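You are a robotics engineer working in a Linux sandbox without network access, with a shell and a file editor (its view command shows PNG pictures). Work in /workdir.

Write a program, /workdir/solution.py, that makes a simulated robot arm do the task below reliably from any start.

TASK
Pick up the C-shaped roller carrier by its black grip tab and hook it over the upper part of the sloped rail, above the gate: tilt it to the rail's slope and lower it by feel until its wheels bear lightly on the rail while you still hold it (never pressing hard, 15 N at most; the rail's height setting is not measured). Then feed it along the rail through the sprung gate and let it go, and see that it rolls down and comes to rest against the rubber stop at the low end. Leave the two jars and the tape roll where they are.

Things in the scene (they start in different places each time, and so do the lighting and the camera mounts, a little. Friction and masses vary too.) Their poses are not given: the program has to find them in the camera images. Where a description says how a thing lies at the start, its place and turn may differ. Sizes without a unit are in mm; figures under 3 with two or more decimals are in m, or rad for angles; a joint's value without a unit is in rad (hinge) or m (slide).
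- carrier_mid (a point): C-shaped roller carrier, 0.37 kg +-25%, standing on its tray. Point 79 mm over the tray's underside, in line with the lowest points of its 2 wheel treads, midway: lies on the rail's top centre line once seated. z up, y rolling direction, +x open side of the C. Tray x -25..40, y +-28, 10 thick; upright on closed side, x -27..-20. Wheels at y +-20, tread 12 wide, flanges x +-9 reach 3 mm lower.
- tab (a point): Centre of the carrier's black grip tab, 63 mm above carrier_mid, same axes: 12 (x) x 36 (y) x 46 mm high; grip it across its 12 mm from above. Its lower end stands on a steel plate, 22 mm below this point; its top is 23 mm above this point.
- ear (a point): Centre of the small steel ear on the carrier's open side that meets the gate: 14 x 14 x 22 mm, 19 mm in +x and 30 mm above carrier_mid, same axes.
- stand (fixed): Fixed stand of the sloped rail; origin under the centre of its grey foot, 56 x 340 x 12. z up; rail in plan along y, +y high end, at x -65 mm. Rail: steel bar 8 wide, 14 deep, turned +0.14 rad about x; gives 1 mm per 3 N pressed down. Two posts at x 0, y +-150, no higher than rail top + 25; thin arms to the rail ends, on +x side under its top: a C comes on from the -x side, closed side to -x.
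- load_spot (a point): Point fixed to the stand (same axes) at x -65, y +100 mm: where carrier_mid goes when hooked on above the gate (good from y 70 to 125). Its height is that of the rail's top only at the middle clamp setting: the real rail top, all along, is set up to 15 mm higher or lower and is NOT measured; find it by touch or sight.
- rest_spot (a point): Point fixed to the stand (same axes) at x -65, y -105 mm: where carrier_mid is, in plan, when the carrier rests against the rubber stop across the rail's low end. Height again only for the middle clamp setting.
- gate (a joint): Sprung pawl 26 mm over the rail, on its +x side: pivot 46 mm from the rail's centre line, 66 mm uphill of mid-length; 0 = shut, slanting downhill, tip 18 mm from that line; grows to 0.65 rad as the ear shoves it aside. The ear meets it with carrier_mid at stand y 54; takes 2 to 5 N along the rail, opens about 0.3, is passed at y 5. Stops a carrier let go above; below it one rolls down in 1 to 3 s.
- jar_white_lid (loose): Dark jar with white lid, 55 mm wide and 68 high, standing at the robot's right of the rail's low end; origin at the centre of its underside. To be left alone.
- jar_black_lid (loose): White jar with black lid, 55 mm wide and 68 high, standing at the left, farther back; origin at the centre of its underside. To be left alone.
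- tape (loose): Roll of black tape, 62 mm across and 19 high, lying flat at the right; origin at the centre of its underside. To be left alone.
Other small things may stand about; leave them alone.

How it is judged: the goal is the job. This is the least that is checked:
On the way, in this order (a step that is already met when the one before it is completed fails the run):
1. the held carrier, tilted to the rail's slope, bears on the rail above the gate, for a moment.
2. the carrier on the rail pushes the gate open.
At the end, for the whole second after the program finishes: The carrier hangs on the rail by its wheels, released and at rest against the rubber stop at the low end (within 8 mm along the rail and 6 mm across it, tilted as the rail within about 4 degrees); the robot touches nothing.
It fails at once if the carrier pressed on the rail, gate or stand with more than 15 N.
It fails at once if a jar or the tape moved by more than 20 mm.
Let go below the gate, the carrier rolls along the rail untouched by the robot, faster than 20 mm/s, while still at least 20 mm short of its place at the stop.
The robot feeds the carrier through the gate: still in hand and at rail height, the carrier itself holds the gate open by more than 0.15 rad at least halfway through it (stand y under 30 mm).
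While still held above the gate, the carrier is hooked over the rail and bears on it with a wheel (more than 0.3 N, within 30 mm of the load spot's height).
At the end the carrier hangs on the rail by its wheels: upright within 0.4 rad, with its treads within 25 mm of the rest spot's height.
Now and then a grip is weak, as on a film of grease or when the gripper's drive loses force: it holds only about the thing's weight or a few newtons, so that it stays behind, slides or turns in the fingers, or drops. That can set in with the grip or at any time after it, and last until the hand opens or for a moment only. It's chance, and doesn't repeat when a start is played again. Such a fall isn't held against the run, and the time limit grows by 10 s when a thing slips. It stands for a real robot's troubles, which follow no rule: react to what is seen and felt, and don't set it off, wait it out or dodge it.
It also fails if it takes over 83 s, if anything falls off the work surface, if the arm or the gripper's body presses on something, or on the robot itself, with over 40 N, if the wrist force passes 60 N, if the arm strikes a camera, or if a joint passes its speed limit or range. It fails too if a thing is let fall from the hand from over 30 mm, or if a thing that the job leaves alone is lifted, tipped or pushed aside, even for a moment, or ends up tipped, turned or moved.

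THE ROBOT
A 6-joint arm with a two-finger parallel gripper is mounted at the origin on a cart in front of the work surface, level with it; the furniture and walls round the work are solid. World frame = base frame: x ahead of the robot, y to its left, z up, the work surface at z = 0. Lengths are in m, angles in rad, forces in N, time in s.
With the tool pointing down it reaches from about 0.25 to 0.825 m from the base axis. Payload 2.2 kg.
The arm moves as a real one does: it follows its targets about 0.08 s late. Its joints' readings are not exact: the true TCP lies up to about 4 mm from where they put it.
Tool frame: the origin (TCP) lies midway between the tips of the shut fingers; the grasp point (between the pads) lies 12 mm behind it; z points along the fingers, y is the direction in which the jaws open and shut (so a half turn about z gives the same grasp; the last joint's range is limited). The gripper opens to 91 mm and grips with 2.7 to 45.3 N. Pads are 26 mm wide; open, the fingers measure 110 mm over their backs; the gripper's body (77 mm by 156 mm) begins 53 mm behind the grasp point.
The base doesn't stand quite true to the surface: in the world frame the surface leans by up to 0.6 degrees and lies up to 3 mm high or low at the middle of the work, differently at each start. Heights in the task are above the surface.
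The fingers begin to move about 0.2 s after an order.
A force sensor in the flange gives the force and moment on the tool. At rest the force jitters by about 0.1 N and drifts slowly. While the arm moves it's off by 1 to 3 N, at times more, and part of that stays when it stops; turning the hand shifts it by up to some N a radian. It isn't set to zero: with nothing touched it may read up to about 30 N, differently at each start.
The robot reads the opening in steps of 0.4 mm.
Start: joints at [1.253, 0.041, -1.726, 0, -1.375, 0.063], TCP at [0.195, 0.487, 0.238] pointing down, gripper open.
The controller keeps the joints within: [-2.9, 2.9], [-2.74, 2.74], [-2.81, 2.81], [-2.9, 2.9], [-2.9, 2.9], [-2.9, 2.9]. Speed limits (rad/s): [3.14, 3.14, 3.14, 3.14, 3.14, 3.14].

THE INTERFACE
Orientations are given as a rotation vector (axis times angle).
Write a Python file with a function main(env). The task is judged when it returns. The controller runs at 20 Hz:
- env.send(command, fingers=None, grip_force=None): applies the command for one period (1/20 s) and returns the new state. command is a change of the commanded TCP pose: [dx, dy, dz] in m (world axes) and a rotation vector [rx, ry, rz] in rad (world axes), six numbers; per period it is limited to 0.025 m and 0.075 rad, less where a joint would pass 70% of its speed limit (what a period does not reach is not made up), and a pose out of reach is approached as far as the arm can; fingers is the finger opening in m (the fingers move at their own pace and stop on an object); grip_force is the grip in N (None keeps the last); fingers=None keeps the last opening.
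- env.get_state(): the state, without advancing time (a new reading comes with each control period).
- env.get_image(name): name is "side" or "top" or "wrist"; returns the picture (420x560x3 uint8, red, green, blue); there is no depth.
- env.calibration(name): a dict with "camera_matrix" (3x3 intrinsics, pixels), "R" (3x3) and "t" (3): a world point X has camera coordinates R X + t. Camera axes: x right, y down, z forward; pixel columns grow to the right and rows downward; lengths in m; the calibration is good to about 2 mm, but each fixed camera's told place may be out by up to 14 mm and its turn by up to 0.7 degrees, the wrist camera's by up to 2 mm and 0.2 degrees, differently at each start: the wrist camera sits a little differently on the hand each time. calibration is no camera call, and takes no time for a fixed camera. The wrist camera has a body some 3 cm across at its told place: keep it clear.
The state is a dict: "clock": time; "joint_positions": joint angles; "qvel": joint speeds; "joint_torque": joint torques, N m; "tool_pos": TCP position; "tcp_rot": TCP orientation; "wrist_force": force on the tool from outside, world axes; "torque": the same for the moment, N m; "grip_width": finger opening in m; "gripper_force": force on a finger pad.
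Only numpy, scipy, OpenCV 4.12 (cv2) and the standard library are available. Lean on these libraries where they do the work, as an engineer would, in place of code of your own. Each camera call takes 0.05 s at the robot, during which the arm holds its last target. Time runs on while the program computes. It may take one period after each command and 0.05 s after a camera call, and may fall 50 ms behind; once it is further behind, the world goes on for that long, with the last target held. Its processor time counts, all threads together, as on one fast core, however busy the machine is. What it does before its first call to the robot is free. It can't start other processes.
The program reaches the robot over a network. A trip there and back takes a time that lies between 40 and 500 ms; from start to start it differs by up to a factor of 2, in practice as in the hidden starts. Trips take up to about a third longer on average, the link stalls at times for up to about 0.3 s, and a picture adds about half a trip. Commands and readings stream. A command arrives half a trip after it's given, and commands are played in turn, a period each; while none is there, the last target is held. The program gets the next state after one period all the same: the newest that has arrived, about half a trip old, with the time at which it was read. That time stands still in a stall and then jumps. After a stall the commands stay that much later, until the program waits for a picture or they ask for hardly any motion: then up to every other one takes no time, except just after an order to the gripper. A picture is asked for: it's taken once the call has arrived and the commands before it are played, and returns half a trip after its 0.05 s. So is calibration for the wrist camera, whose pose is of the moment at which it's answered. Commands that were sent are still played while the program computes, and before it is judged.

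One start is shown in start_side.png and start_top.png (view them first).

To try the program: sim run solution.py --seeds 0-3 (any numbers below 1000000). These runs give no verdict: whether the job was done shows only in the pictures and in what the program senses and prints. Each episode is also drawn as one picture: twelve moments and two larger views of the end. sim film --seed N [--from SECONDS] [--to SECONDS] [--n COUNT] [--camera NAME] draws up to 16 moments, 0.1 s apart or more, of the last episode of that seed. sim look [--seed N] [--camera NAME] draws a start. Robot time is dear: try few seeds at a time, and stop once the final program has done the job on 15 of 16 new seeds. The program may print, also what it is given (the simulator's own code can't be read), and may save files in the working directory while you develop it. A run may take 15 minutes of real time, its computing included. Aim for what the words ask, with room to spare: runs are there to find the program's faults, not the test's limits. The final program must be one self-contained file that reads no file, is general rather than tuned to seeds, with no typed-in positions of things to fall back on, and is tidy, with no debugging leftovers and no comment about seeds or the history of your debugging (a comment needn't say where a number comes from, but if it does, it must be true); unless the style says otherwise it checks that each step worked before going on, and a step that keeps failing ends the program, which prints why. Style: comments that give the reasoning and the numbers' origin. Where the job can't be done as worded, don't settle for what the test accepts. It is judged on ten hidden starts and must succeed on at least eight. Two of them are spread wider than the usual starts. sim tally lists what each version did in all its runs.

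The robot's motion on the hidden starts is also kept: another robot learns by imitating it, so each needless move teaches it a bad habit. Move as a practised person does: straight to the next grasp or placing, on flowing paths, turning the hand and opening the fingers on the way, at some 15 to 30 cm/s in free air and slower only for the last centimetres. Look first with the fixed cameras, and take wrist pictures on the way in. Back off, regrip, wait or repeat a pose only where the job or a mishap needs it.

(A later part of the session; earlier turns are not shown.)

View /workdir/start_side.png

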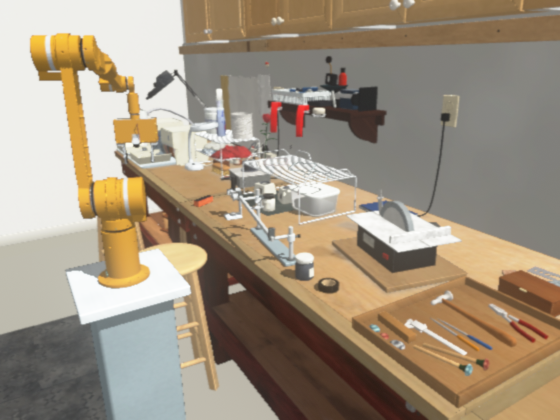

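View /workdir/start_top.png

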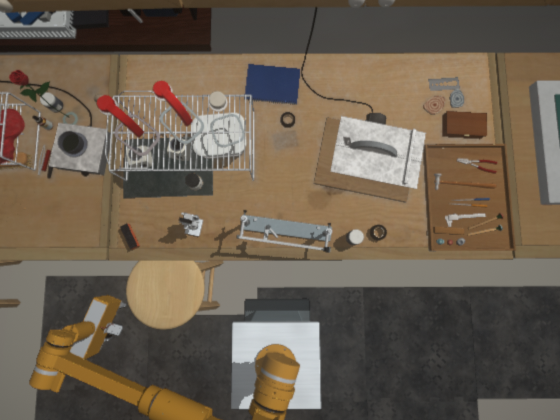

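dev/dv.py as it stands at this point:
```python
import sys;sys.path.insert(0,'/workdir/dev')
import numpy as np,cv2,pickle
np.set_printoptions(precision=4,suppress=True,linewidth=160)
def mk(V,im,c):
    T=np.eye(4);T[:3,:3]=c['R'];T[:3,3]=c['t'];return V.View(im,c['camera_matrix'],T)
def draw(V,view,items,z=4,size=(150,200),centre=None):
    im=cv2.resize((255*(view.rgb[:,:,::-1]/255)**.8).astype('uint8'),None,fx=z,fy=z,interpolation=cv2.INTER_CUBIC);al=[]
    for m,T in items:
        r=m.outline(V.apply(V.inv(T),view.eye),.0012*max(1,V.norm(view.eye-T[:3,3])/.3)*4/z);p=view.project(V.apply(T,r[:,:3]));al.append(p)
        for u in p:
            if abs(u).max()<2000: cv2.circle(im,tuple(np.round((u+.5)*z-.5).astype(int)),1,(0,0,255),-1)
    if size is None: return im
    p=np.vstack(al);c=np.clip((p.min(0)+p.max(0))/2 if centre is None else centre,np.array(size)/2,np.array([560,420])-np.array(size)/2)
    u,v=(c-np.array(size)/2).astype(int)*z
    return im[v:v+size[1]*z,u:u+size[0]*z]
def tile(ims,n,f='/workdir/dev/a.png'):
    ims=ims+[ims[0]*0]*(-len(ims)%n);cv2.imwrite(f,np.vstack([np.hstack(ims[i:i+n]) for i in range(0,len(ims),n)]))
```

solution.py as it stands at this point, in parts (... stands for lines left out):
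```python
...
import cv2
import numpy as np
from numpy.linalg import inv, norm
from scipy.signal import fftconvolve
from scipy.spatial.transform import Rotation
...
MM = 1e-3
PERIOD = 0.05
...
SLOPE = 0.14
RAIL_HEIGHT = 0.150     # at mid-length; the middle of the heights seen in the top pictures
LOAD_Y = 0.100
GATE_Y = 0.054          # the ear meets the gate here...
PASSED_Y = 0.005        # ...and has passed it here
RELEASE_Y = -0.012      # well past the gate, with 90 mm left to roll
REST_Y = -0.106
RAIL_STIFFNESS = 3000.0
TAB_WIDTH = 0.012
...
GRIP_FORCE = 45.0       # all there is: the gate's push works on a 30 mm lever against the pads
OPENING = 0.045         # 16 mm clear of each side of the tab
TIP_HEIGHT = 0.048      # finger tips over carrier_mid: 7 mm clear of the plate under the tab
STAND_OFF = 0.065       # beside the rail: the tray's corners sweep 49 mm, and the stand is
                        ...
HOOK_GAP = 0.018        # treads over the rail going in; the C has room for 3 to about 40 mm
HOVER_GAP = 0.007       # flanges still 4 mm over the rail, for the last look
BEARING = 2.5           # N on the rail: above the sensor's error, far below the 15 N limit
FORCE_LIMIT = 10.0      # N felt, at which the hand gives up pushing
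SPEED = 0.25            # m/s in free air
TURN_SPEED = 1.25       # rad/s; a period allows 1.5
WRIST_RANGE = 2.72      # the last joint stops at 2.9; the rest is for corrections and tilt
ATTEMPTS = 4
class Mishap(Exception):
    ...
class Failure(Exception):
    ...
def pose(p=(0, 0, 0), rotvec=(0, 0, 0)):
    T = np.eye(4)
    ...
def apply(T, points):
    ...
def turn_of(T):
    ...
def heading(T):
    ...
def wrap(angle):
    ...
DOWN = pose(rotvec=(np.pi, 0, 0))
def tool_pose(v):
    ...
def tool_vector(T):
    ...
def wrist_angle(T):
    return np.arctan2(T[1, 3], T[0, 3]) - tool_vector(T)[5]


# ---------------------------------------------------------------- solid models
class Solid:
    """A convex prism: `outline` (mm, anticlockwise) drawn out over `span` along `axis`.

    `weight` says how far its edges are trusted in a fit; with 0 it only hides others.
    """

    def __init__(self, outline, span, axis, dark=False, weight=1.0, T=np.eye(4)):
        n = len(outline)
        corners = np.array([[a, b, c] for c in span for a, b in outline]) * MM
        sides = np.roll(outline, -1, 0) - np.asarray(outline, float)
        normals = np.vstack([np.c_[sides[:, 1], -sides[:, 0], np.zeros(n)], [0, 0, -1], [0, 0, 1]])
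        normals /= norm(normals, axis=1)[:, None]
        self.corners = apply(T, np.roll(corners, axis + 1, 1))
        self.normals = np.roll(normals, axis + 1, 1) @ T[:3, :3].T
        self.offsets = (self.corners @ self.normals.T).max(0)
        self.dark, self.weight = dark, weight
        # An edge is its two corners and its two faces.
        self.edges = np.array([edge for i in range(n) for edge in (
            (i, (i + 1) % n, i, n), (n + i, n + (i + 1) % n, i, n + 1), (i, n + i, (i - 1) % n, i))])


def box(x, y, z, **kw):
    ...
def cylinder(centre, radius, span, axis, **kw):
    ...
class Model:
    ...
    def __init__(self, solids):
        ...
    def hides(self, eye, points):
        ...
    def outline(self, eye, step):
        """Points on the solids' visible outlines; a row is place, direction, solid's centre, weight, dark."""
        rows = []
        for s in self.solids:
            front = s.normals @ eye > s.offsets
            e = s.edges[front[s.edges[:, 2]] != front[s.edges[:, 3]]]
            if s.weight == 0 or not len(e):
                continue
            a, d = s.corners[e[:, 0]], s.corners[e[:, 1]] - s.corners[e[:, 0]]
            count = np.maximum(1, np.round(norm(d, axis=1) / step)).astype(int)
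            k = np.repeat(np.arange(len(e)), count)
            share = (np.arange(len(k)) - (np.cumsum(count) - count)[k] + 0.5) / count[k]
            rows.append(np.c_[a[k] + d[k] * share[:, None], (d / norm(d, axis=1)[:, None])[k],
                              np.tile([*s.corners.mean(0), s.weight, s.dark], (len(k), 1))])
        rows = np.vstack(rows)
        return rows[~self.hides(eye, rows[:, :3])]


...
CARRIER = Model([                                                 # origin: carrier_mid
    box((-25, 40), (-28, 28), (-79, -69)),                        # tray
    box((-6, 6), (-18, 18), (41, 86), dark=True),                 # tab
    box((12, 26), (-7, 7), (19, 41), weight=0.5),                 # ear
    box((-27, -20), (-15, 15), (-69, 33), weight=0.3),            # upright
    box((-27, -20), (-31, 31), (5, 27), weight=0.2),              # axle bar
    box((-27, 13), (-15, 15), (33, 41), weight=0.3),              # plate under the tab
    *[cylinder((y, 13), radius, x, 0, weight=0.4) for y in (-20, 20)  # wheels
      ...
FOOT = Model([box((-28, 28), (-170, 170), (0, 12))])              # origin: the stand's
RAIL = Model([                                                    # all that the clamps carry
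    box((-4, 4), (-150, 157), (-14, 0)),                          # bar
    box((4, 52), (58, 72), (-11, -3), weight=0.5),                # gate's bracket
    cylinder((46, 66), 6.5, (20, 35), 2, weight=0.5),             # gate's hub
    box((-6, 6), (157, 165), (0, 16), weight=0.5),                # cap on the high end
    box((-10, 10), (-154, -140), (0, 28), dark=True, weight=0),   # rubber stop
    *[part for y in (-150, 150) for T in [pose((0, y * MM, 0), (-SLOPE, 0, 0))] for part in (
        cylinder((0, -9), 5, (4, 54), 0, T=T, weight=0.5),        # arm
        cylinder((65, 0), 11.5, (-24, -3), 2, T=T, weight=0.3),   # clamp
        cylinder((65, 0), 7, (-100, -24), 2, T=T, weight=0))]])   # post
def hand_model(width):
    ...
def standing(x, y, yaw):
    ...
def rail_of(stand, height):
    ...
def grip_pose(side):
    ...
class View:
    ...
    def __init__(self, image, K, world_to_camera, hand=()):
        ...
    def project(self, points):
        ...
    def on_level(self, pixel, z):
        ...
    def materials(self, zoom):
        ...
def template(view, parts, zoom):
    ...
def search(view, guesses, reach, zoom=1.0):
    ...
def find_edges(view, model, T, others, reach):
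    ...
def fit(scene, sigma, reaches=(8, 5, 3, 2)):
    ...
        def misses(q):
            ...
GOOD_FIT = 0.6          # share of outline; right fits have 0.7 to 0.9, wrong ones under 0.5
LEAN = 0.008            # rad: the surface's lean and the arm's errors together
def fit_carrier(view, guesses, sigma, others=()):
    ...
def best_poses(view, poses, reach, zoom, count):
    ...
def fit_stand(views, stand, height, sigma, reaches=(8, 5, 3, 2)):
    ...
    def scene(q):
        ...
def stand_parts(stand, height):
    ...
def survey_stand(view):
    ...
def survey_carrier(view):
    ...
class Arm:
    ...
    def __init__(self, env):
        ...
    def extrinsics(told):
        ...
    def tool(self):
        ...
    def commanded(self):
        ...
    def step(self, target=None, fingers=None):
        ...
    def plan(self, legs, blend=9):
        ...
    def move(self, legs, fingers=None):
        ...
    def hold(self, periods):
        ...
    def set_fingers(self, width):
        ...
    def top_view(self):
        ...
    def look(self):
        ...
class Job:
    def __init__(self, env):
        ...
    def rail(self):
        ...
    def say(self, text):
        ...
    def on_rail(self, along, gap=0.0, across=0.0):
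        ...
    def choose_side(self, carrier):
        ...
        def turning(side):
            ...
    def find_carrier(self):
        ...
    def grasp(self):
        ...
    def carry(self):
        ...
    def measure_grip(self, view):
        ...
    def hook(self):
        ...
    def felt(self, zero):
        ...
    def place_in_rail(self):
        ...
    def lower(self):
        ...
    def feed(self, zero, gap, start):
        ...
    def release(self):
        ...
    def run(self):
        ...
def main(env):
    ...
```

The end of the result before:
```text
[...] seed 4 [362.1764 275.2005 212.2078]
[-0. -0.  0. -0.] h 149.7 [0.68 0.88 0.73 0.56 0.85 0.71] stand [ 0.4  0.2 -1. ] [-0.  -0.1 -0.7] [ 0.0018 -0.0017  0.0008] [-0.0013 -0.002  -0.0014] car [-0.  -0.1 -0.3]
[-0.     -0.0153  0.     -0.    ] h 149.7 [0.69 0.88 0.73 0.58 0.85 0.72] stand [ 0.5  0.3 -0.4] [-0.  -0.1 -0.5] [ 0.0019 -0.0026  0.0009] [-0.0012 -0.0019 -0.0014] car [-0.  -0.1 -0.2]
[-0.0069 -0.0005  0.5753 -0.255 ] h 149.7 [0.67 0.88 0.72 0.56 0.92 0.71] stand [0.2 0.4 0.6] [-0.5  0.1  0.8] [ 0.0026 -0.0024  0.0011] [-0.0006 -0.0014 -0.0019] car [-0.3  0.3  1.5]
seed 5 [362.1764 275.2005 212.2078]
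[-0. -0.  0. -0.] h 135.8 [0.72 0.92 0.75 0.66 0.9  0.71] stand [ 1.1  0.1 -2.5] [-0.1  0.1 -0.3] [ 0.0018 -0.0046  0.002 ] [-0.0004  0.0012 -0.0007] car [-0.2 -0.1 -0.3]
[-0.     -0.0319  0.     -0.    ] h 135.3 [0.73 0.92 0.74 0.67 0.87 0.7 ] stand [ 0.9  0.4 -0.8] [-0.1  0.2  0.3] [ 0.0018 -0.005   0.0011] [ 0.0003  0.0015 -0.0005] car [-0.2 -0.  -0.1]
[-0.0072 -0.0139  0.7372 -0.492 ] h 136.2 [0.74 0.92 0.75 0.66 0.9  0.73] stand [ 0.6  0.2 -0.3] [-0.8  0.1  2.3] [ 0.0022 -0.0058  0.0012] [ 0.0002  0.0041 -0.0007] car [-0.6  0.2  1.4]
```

```bash
cd /workdir/dev; cat > zoom.py <<'E'
from dv import *
sys.path.insert(0,'/workdir');import solution as V
ims=[]
for s,n in [(2,2),(4,2),(2,1)]:
    L=pickle.load(open(f'/workdir/dev/log/s{s}.pkl','rb'));im,K,T,tool,st=L['views'][n];v=V.View(im,K,T)
    P=max([(sh,i,P) for i,f in enumerate(L['fits']) for k,m,P,sh in f if k==n and m=='CARRIER'])[2]
    ims.append(draw(V,v,[(V.CARRIER,P)],z=5,size=(140,230)))
tile(ims,3)
E
python3 zoom.py
cat > bev.py <<'E'
from dv import *
sys.path.insert(0,'/workdir');import solution as V
from solution import *
# residual per visible model edge, per solid; linear bundle for face offsets
data=[]
for sd in range(6):
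    L=pickle.load(open(f'/workdir/dev/log/s{sd}.pkl','rb'));best={}
    for f in L['fits']:
        for k,m,P,sh in f:
            if sh>=best.get((k,m),(0,0))[1]: best[k,m]=(P,sh)
    for n in (1,2):
        im,K,T,tool,st=L['views'][n];data.append((View(im,K,T,[(hand_model(st['grip_width']),tool)]),best[n,'CARRIER'][0]))
l,s=pickle.load(open('/workdir/dev/p1.pkl','rb'))
for i in (1,2,3,4,5,6,7,8,9):
    v=mk(V,s[i][0],s[i][1]);T0=pose((.521,.4725,.079),(0,0,np.pi+.07));q,_=fit(lambda q:[(v,CARRIER,T0@pose(q[:3],q[3:]),[])],[.01]*3+[.01,.01,.1],(14,10,8,5,3,2,2));data.append((v,T0@pose(q[:3],q[3:])))
pickle.dump([(v.rgb.astype('u1'),v.K,v.T,v.hand[0][1] if v.hand else None,T) for v,T in data],open('cal.pkl','wb'))
rows=[];N=len(data)
for j,(v,T) in enumerate(data):
    eye=apply(inv(T),v.eye)
    for k in (0,1,2):
        S=CARRIER.solids[k];P,out,px,w,cl=find_edges(v,Model([S]),T,[(CARRIER,T)],2)
        f=lambda d:((v.project(apply(T@pose(d[:3],d[3:]),P))-px)*out).sum(1)
        r=f(np.zeros(6));J=np.array([f(d)-r for d in 1e-5*np.eye(6)]).T/1e-5
        for i in range(len(P)):
            if cl[i]<.6: continue
            fs=np.argsort(abs(S.normals@P[i]-S.offsets))[:2];n1,n2=S.normals[fs];m=np.cross(np.cross(n1,n2),P[i]-eye);m/=norm(m);g=abs(m@n1)+abs(m@n2)-1
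            a=np.zeros(6*N+6);a[6*j:6*j+6]=J[i];a[6*N+k]=-g*1e-3*v.K[0,0]/norm(P[i]-eye);a[6*N+3+k]=-1;rows.append(np.r_[a,r[i]])
A=np.array(rows);r=A[:,-1];A=A[:,:-1]
for pr in ([3,3,3,1,1,1],[3,3,3,1e-4,1e-4,1e-4],[1e-4]*6):
    sg=np.r_[np.tile([.01,.01,.01,.02,.02,.1],N),pr];x=np.zeros(len(sg))
    for it in range(10):
        w=1/(1+((r+A@x)/.3)**2)/.1;x=-np.linalg.solve(A.T*w@A+np.diag(sg**-2.),A.T*w@r)
    print(x[-6:],np.median(abs(r+A@x)),'\n dz',np.round(x[2:6*N:6]*1e3,1))
E
python3 bev.py
```

View /workdir/dev/a.png

```text
[ 1.0281  2.3015  1.4607  0.6454  0.0206 -0.2098] 0.12376073468218074 
 dz [5.6 7.2 4.2 4.9 5.3 7.4 4.8 6.7 5.1 5.7 3.8 5.7 7.4 7.3 4.4 3.1 7.9 7.2 5.5 9.  6.1]
[ 2.5767  2.1537  0.6736  0.     -0.     -0.    ] 0.13014552470559237 
 dz [4.6 6.4 5.2 4.4 4.4 6.2 3.6 6.1 6.5 4.2 3.3 5.3 7.2 6.4 3.8 3.  6.8 6.7 4.6 7.8 5. ]
[ 0.  0. -0.  0.  0. -0.] 0.16614744907176082 
 dz [-4.  -0.2 -2.5 -1.3 -3.2  0.3 -1.8  0.7  0.4 -0.4 -4.  -0.5 -4.4 -3.6 -1.6 -0.4 -3.9 -2.7 -0.8 -2.  -1.9]
```

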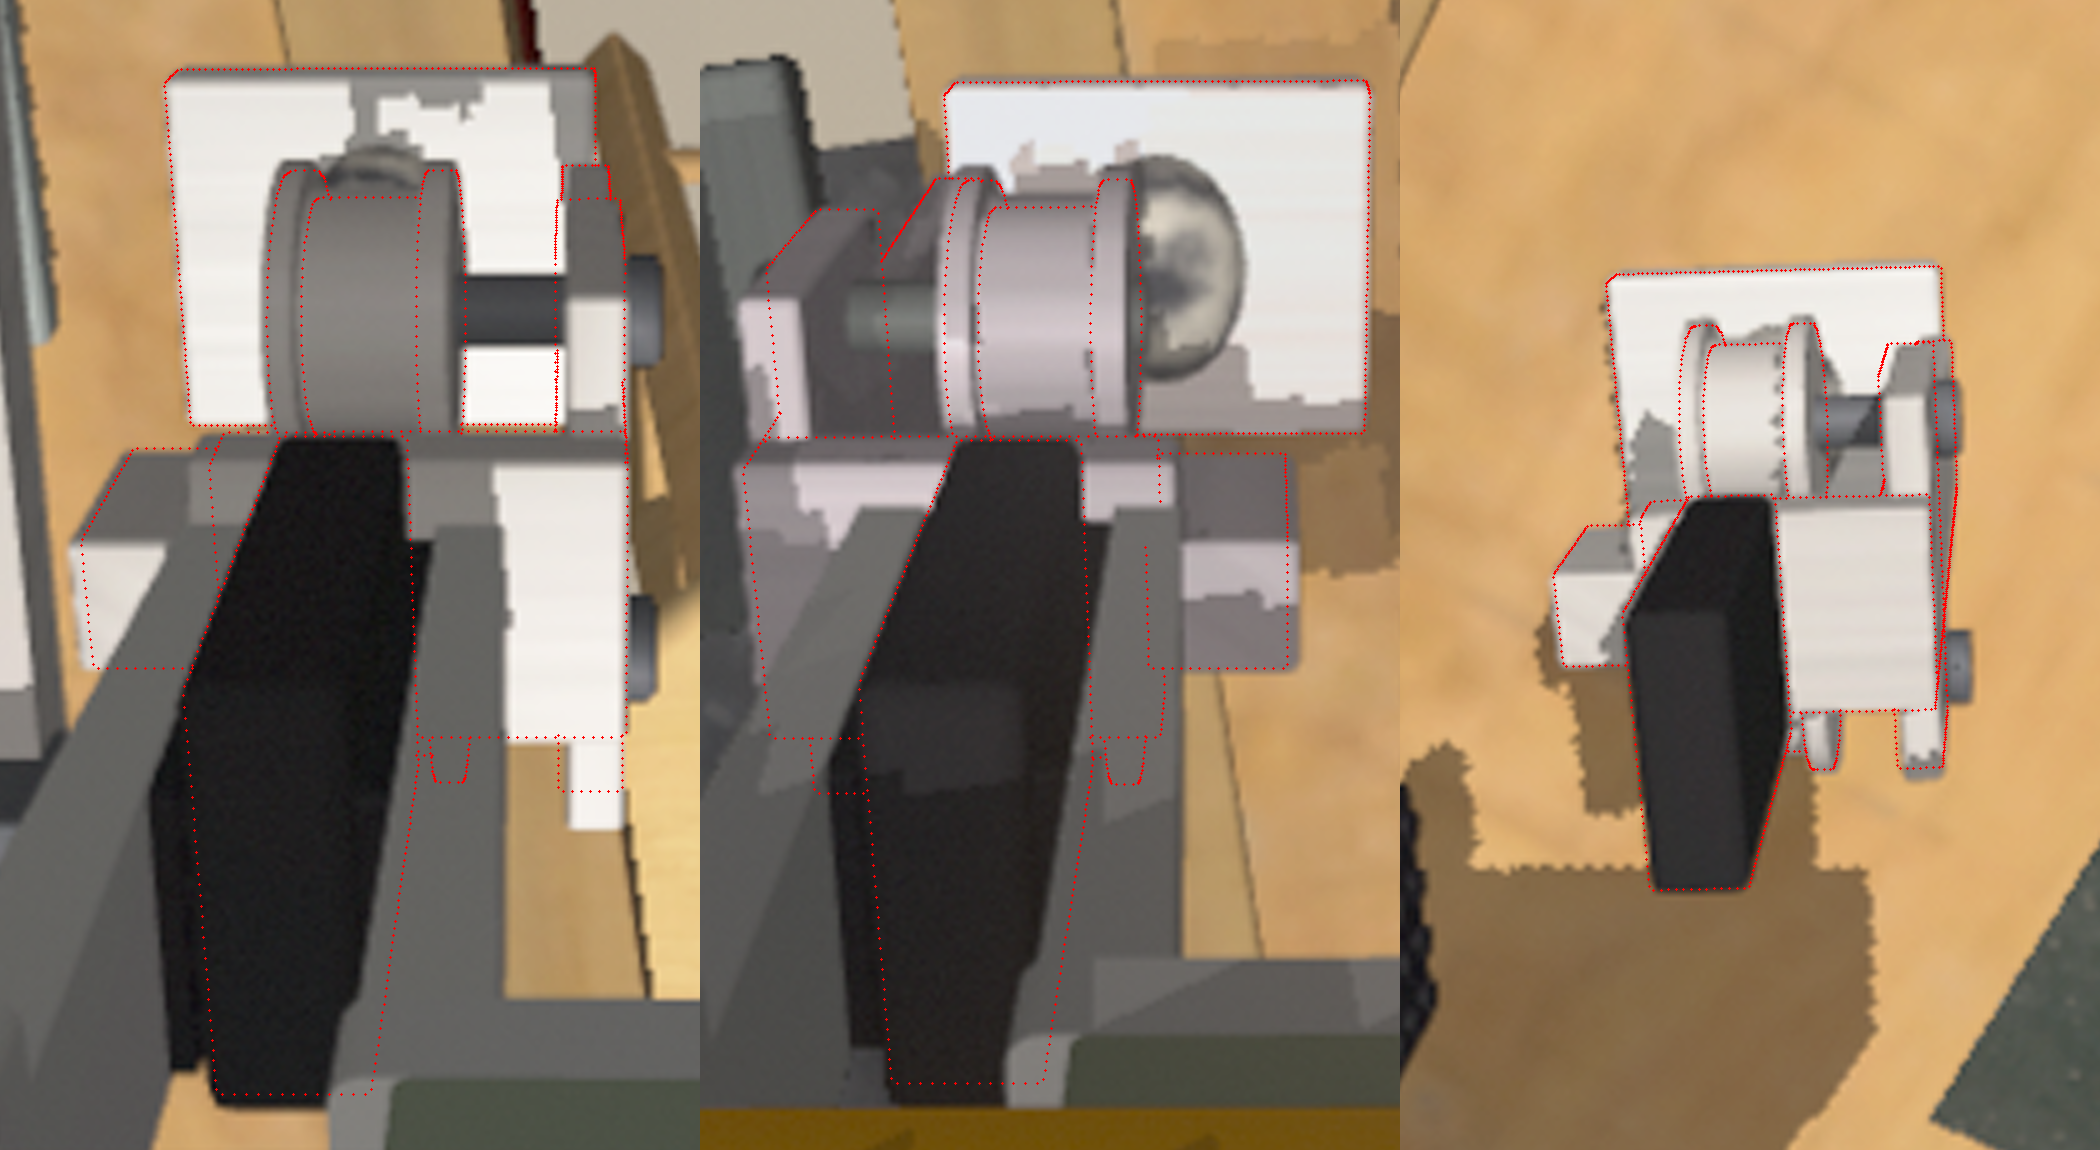

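```bash
cd /workdir; python3 - <<'E'
s=open('solution.py').read()
s=s.replace('''    `weight` says how far its edges are trusted in a fit; with 0 it only hides others.
    """

    def __init__(self, outline, span, axis, dark=False, weight=1.0, T=np.eye(4)):''','''    `weight` says how far its edges are trusted in a fit; with 0 it only hides others.
    `fillet` is the radius of a box's edges: they make it look smaller, and so farther away.
    """

    def __init__(self, outline, span, axis, dark=False, weight=1.0, fillet=0.0, T=np.eye(4)):''')
s=s.replace("self.dark, self.weight = dark, weight","self.dark, self.weight, self.fillet = dark, weight, fillet * MM")
s=s.replace('''            count = np.maximum(1, np.round(norm(d, axis=1) / step))''','''            if s.fillet:  # move to where the line of sight grazes the rounded edge
                corner = s.normals[e[:, 2]] + s.normals[e[:, 3]]
                graze = np.cross(d, a - eye)
                graze *= (np.sign((graze * corner).sum(1)) / norm(graze, axis=1))[:, None]
                a = a + s.fillet * (graze - corner)
            count = np.maximum(1, np.round(norm(d, axis=1) / step))''')
s=s.replace('''        return rows[~self.hides(eye, rows[:, :3])]
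''','''        # A point on a rounded edge lies inside its own sharp solid, so test 3 mm nearer the eye.
        sight = eye - rows[:, :3]
        return rows[~self.hides(eye, rows[:, :3] + 3 * MM * sight / norm(sight, axis=1)[:, None])]
''')
open('solution.py','w').write(s)
E
cd dev; cat > ba.py <<'E'
from dv import *
sys.path.insert(0,'/workdir');import solution as V
from solution import *
def car(D):
    return Model([box((-25,40),(-28,28),(-79,-69),fillet=D['ft']),box((-6,6),(-18,18),(41,86),dark=True,fillet=D['fb']),box((12,26),(-7,7),(19,41),fillet=D['fe']),
     box((D['ux0'],D['ux1']),(-D['uy'],D['uy']),(-69,D['pz']),fillet=D['fu'],weight=.5),box((D['bx0'],D['bx1']),(-D['by'],D['by']),(D['bz0'],D['bz1']),fillet=D['fu'],weight=.5),box((D['px0'],D['px1']),(-D['py'],D['py']),(D['pz'],41),fillet=D['fu'],weight=.5),
     *[cylinder((y,D['r']),rad,x,0,weight=.5) for y in(-20,20) for rad,x in((D['r']+3,(-9,-6)),(D['r'],(-6,6)),(D['r']+3,(6,9)))]])
DC=dict(ft=2,fb=2,fe=1,fu=.7,ux0=-27,ux1=-20,uy=15,pz=33,bx0=-27,bx1=-20,by=32,bz0=4,bz1=26,px0=-27,px1=13.5,py=15,r=13.5)
def foot(D): return Model([box((-28,28),(-170,170),(0,12),fillet=D['ff'])])
def rail(D):
    return Model([box((-4,4),(-150,157),(-14,0),fillet=D['fr']),box((4,D['bx']),(D['by0'],D['by1']),(D['bz0'],D['bz1']),fillet=.5),cylinder((46,D['hy']),D['hr'],(D['h0'],D['h1']),2),
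      box((-D['cw'],D['cw']),(D['c0'],D['c1']),(0,D['cz']),fillet=.7),box((-10,10),(-154,-140),(0,28),weight=0),
      cylinder((0,0),D['gr'],(-40,-8),1,T=pose((.046,D['hy']*MM,D['gz']*MM),(0,0,-D['ga']/100))),
      *[p for y in(-D['ay'],D['ay']) for T in [pose((0,y*MM,0),(-SLOPE,0,0))] for p in(cylinder((0,D['az']),D['ar'],(4,54),0,T=T),cylinder((65,0),D['kr'],(D['k0'],D['k1']),2,T=T,weight=.5),cylinder((65,0),7,(-100,D['k0']),2,T=T,weight=0))]])
DS=dict(ff=2,fr=.7,bx=52,by0=58,by1=72,bz0=-11,bz1=-3,hy=66,hr=6.5,h0=20,h1=35,cw=6,c0=157,c1=165,cz=16,gr=4,gz=26,ga=66,ay=150,az=-9,ar=5,kr=11.5,k0=-24,k1=-3)
def moved(M,M2,eye,P):
    # displacement of outline points P when the model's dimensions change
    out=P.copy();bd=np.full(len(P),1e9)
    def segs(s,sel=None):
        if sel is None: fr=s.normals@eye>s.offsets;sel=fr[s.edges[:,2]]!=fr[s.edges[:,3]]
        e=s.edges[sel];a=s.corners[e[:,0]];d=s.corners[e[:,1]]-a
        if s.fillet:
            c=s.normals[e[:,2]]+s.normals[e[:,3]];g=np.cross(d,a-eye);g*=(np.sign((g*c).sum(1))/norm(g,axis=1))[:,None];a=a+s.fillet*(g-c)
        return a,d,sel
    for s,s2 in zip(M.solids,M2.solids):
        if s.weight==0: continue
        a,d,sel=segs(s);a2,d2,_=segs(s2,sel)
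        t=np.clip(((P[:,None]-a)*d).sum(2)/(d*d).sum(1),0,1);ds=norm(a+t[...,None]*d-P[:,None],axis=2);k=ds.argmin(1);i=np.arange(len(P));m=ds[i,k]<bd;bd[m]=ds[i,k][m]
        out[m]=(P+(a2-a)[k]+t[i,k][:,None]*(d2-d)[k])[m]
    return out
def bundle(D,builders,groups,place,psig,dsig):
    keys=list(D);D0=dict(D);Q=[np.zeros(len(psig)) for g in groups];n=len(psig)
    for reach in (4,3,2,2,2):
        Ms=[b(D) for b in builders];Mp=[[b({**D,k:D[k]+.05}) for k in keys] for b in builders];AA=[];RR=[];WW=[]
        for j,g in enumerate(groups):
            for v,oth in g['views']:
                Ts=place(g,Q[j])
                for b,(M,T) in enumerate(zip(Ms,Ts)):
                    P,out,px,w,cl=find_edges(v,M,T,oth+[(m,t) for m,t in zip(Ms,Ts) if m is not M],reach)
                    if len(P)==0: continue
                    f=lambda T,P:((v.project(apply(T,P))-px)*out).sum(1);r=f(T,P);A=np.zeros((len(P),n*len(groups)+len(keys)))
                    A[:,n*j:n*j+n]=np.array([f(place(g,Q[j]+d)[b],P)-r for d in 1e-5*np.eye(n)]).T/1e-5
                    eye=apply(inv(T),v.eye);A[:,-len(keys):]=np.array([f(T,moved(M,M2,eye,P))-r for M2 in Mp[b]]).T/.05
                    AA.append(A);RR.append(r);WW.append(w*cl)
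        A=np.vstack(AA);r=np.concatenate(RR);W=np.concatenate(WW);sg=np.r_[np.tile(psig,len(groups)),[dsig.get(k,1.5) for k in keys]];x0=np.r_[np.concatenate(Q),[D[k]-D0[k] for k in keys]];x=0*sg
        for it in range(8):
            w=W/(1+((r+A@x)/(reach/5))**2);x=-np.linalg.solve(A.T*w@A+np.diag(sg**-2.),A.T*w@r+x0/sg**2)
        Q=[Q[j]+x[n*j:n*j+n] for j in range(len(groups))];D={k:D[k]+x[n*len(groups)+i] for i,k in enumerate(keys)}
    print({k:round(float(x),2) for k,x in D.items()},np.median(abs(r)));return D,Q
cg=[dict(T=T,views=[(View(im,K,Tc,[(hand_model(.012 if j%2 else .065),h)] if h is not None else []),[])]) for j,(im,K,Tc,h,T) in enumerate(pickle.load(open('cal.pkl','rb')))]
D,Q=bundle(DC,[car],cg,lambda g,q:[g['T']@pose(q[:3],q[3:])],[.01,.01,.01,.01,.01,.1],dict(fu=.3,ux0=.2,ux1=.2,bz0=3,bz1=3))
print(np.round([(g['T'][2,3]+q[2])*1e3 for g,q in zip(cg,Q)],1))
sg=[]
for sd in range(6):
    L=pickle.load(open(f'/workdir/dev/log/s{sd}.pkl','rb'));best={}
    for f in L['fits']:
        for k,m,P,sh in f: best[k,m]=(P,sh)
    vs=[(View(im,K,T,[(hand_model(st['grip_width']),tool)]),[(CARRIER,best[n,'CARRIER'][0])]) for n in (2,3) for im,K,T,tool,st in [L['views'][n]]]
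    S=best[3,'FOOT'][0];sg.append(dict(T=S,h=(inv(S)@best[3,'RAIL'][0])[2,3],views=vs))
l,s=pickle.load(open('/workdir/dev/p1.pkl','rb'));T0=pose((.5662,-.0923,0),(0,0,-.1556))@pose((.005,.003,-.005),(0,0,.01))
for i,d in {11:(0,.5,-1.3),12:(.2,1.9,1.3),13:(-1.7,0,3.6),14:(2.4,2.1,-3),16:(-3.6,0,.5)}.items(): sg.append(dict(T=T0@pose(np.array(d)*MM),h=.1535,views=[(mk(V,s[i][0],s[i][1]),[])]))
def pl(g,q):
    S=g['T']@pose(q[:3],q[3:6]);return [S,rail_of(S,g['h']+q[6])]
D,Q=bundle(DS,[foot,rail],sg,pl,[.005]*3+[.008]*2+[.02,.005],dict(fr=.4,hy=.7,ga=3,gz=.5,gr=.3,hr=.5,ar=.3,kr=.5,cw=.5,ay=.7))
for g,q in zip(sg,Q): print(np.round(q[:3]*1e3,1),q[3:6],'foot z %.1f h %.1f rail dz %.1f'%((g['T'][2,3]+q[2])*1e3,(g['h']+q[6])*1e3,(inv(pl(g,0*q)[1])@pl(g,q)[1]@[0,.1,0,1])[2]*1e3))
E
python3 ba.py
```

```text
{'ft': 2.73, 'fb': 1.91, 'fe': 0.53, 'fu': 0.77, 'ux0': -26.84, 'ux1': -20.34, 'uy': 14.86, 'pz': 33.97, 'bx0': -26.63, 'bx1': -20.74, 'by': 29.17, 'bz0': 1.25, 'bz1': 34.88, 'px0': -26.54, 'px1': 14.49, 'py': 15.04, 'r': 13.27} 0.22036192252329237
[ 82.1 188.8  76.7 186.8  77.6 188.4  76.  188.7  77.3 188.9  76.9 186.9  81.   82.2  86.4  86.9  81.1  82.   82.3  80.5  82.2]
{'ff': 1.89, 'fr': -0.22, 'bx': 52.42, 'by0': 58.02, 'by1': 71.48, 'bz0': -11.04, 'bz1': -4.59, 'hy': 64.91, 'hr': 7.67, 'h0': 22.84, 'h1': 33.53, 'cw': 5.89, 'c0': 155.46, 'c1': 163.82, 'cz': 16.97, 'gr': 3.95, 'gz': 26.83, 'ga': 69.6, 'ay': 150.1, 'az': -10.68, 'ar': 4.83, 'kr': 11.43, 'k0': -26.27, 'k1': -4.64} 0.1864813716610475
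[-0.5 -0.   2.4] [-0.0028  0.0034 -0.0007] foot z -3.2 h 153.5 rail dz -0.3
[-0.4  0.   2.6] [-0.0012  0.0028 -0.0001] foot z 1.6 h 136.1 rail dz -0.2
[-0.3  0.2  2. ] [0.0018 0.001  0.0019] foot z -10.2 h 148.7 rail dz 1.3
[-0.3  0.1  1.8] [0.0009 0.0003 0.0007] foot z -7.7 h 131.7 rail dz 1.2
[-0.1  0.1  1.2] [-0.0004  0.0005 -0.0023] foot z -4.1 h 147.0 rail dz -1.0
[-0.1  0.1  1.3] [ 0.0007  0.0012 -0.0006] foot z -8.5 h 132.0 rail dz -1.1
[-0.1 -0.3  2.1] [ 0.0021 -0.0036 -0.0002] foot z -4.2 h 155.9 rail dz 4.5
[-0.1 -0.2  1.7] [ 0.0064 -0.0037  0.0005] foot z -2.0 h 153.8 rail dz 2.5
[-0.   1.   0.9] [ 0.0044 -0.0021  0.0014] foot z -0.5 h 151.3 rail dz -1.0
[-1.9 -1.6  4. ] [ 0.0012 -0.0035 -0.0008] foot z -4.0 h 152.7 rail dz 3.3
[-0.1  0.2 -0.4] [0.0066 0.0071 0.001 ] foot z -4.9 h 155.7 rail dz 3.1
```

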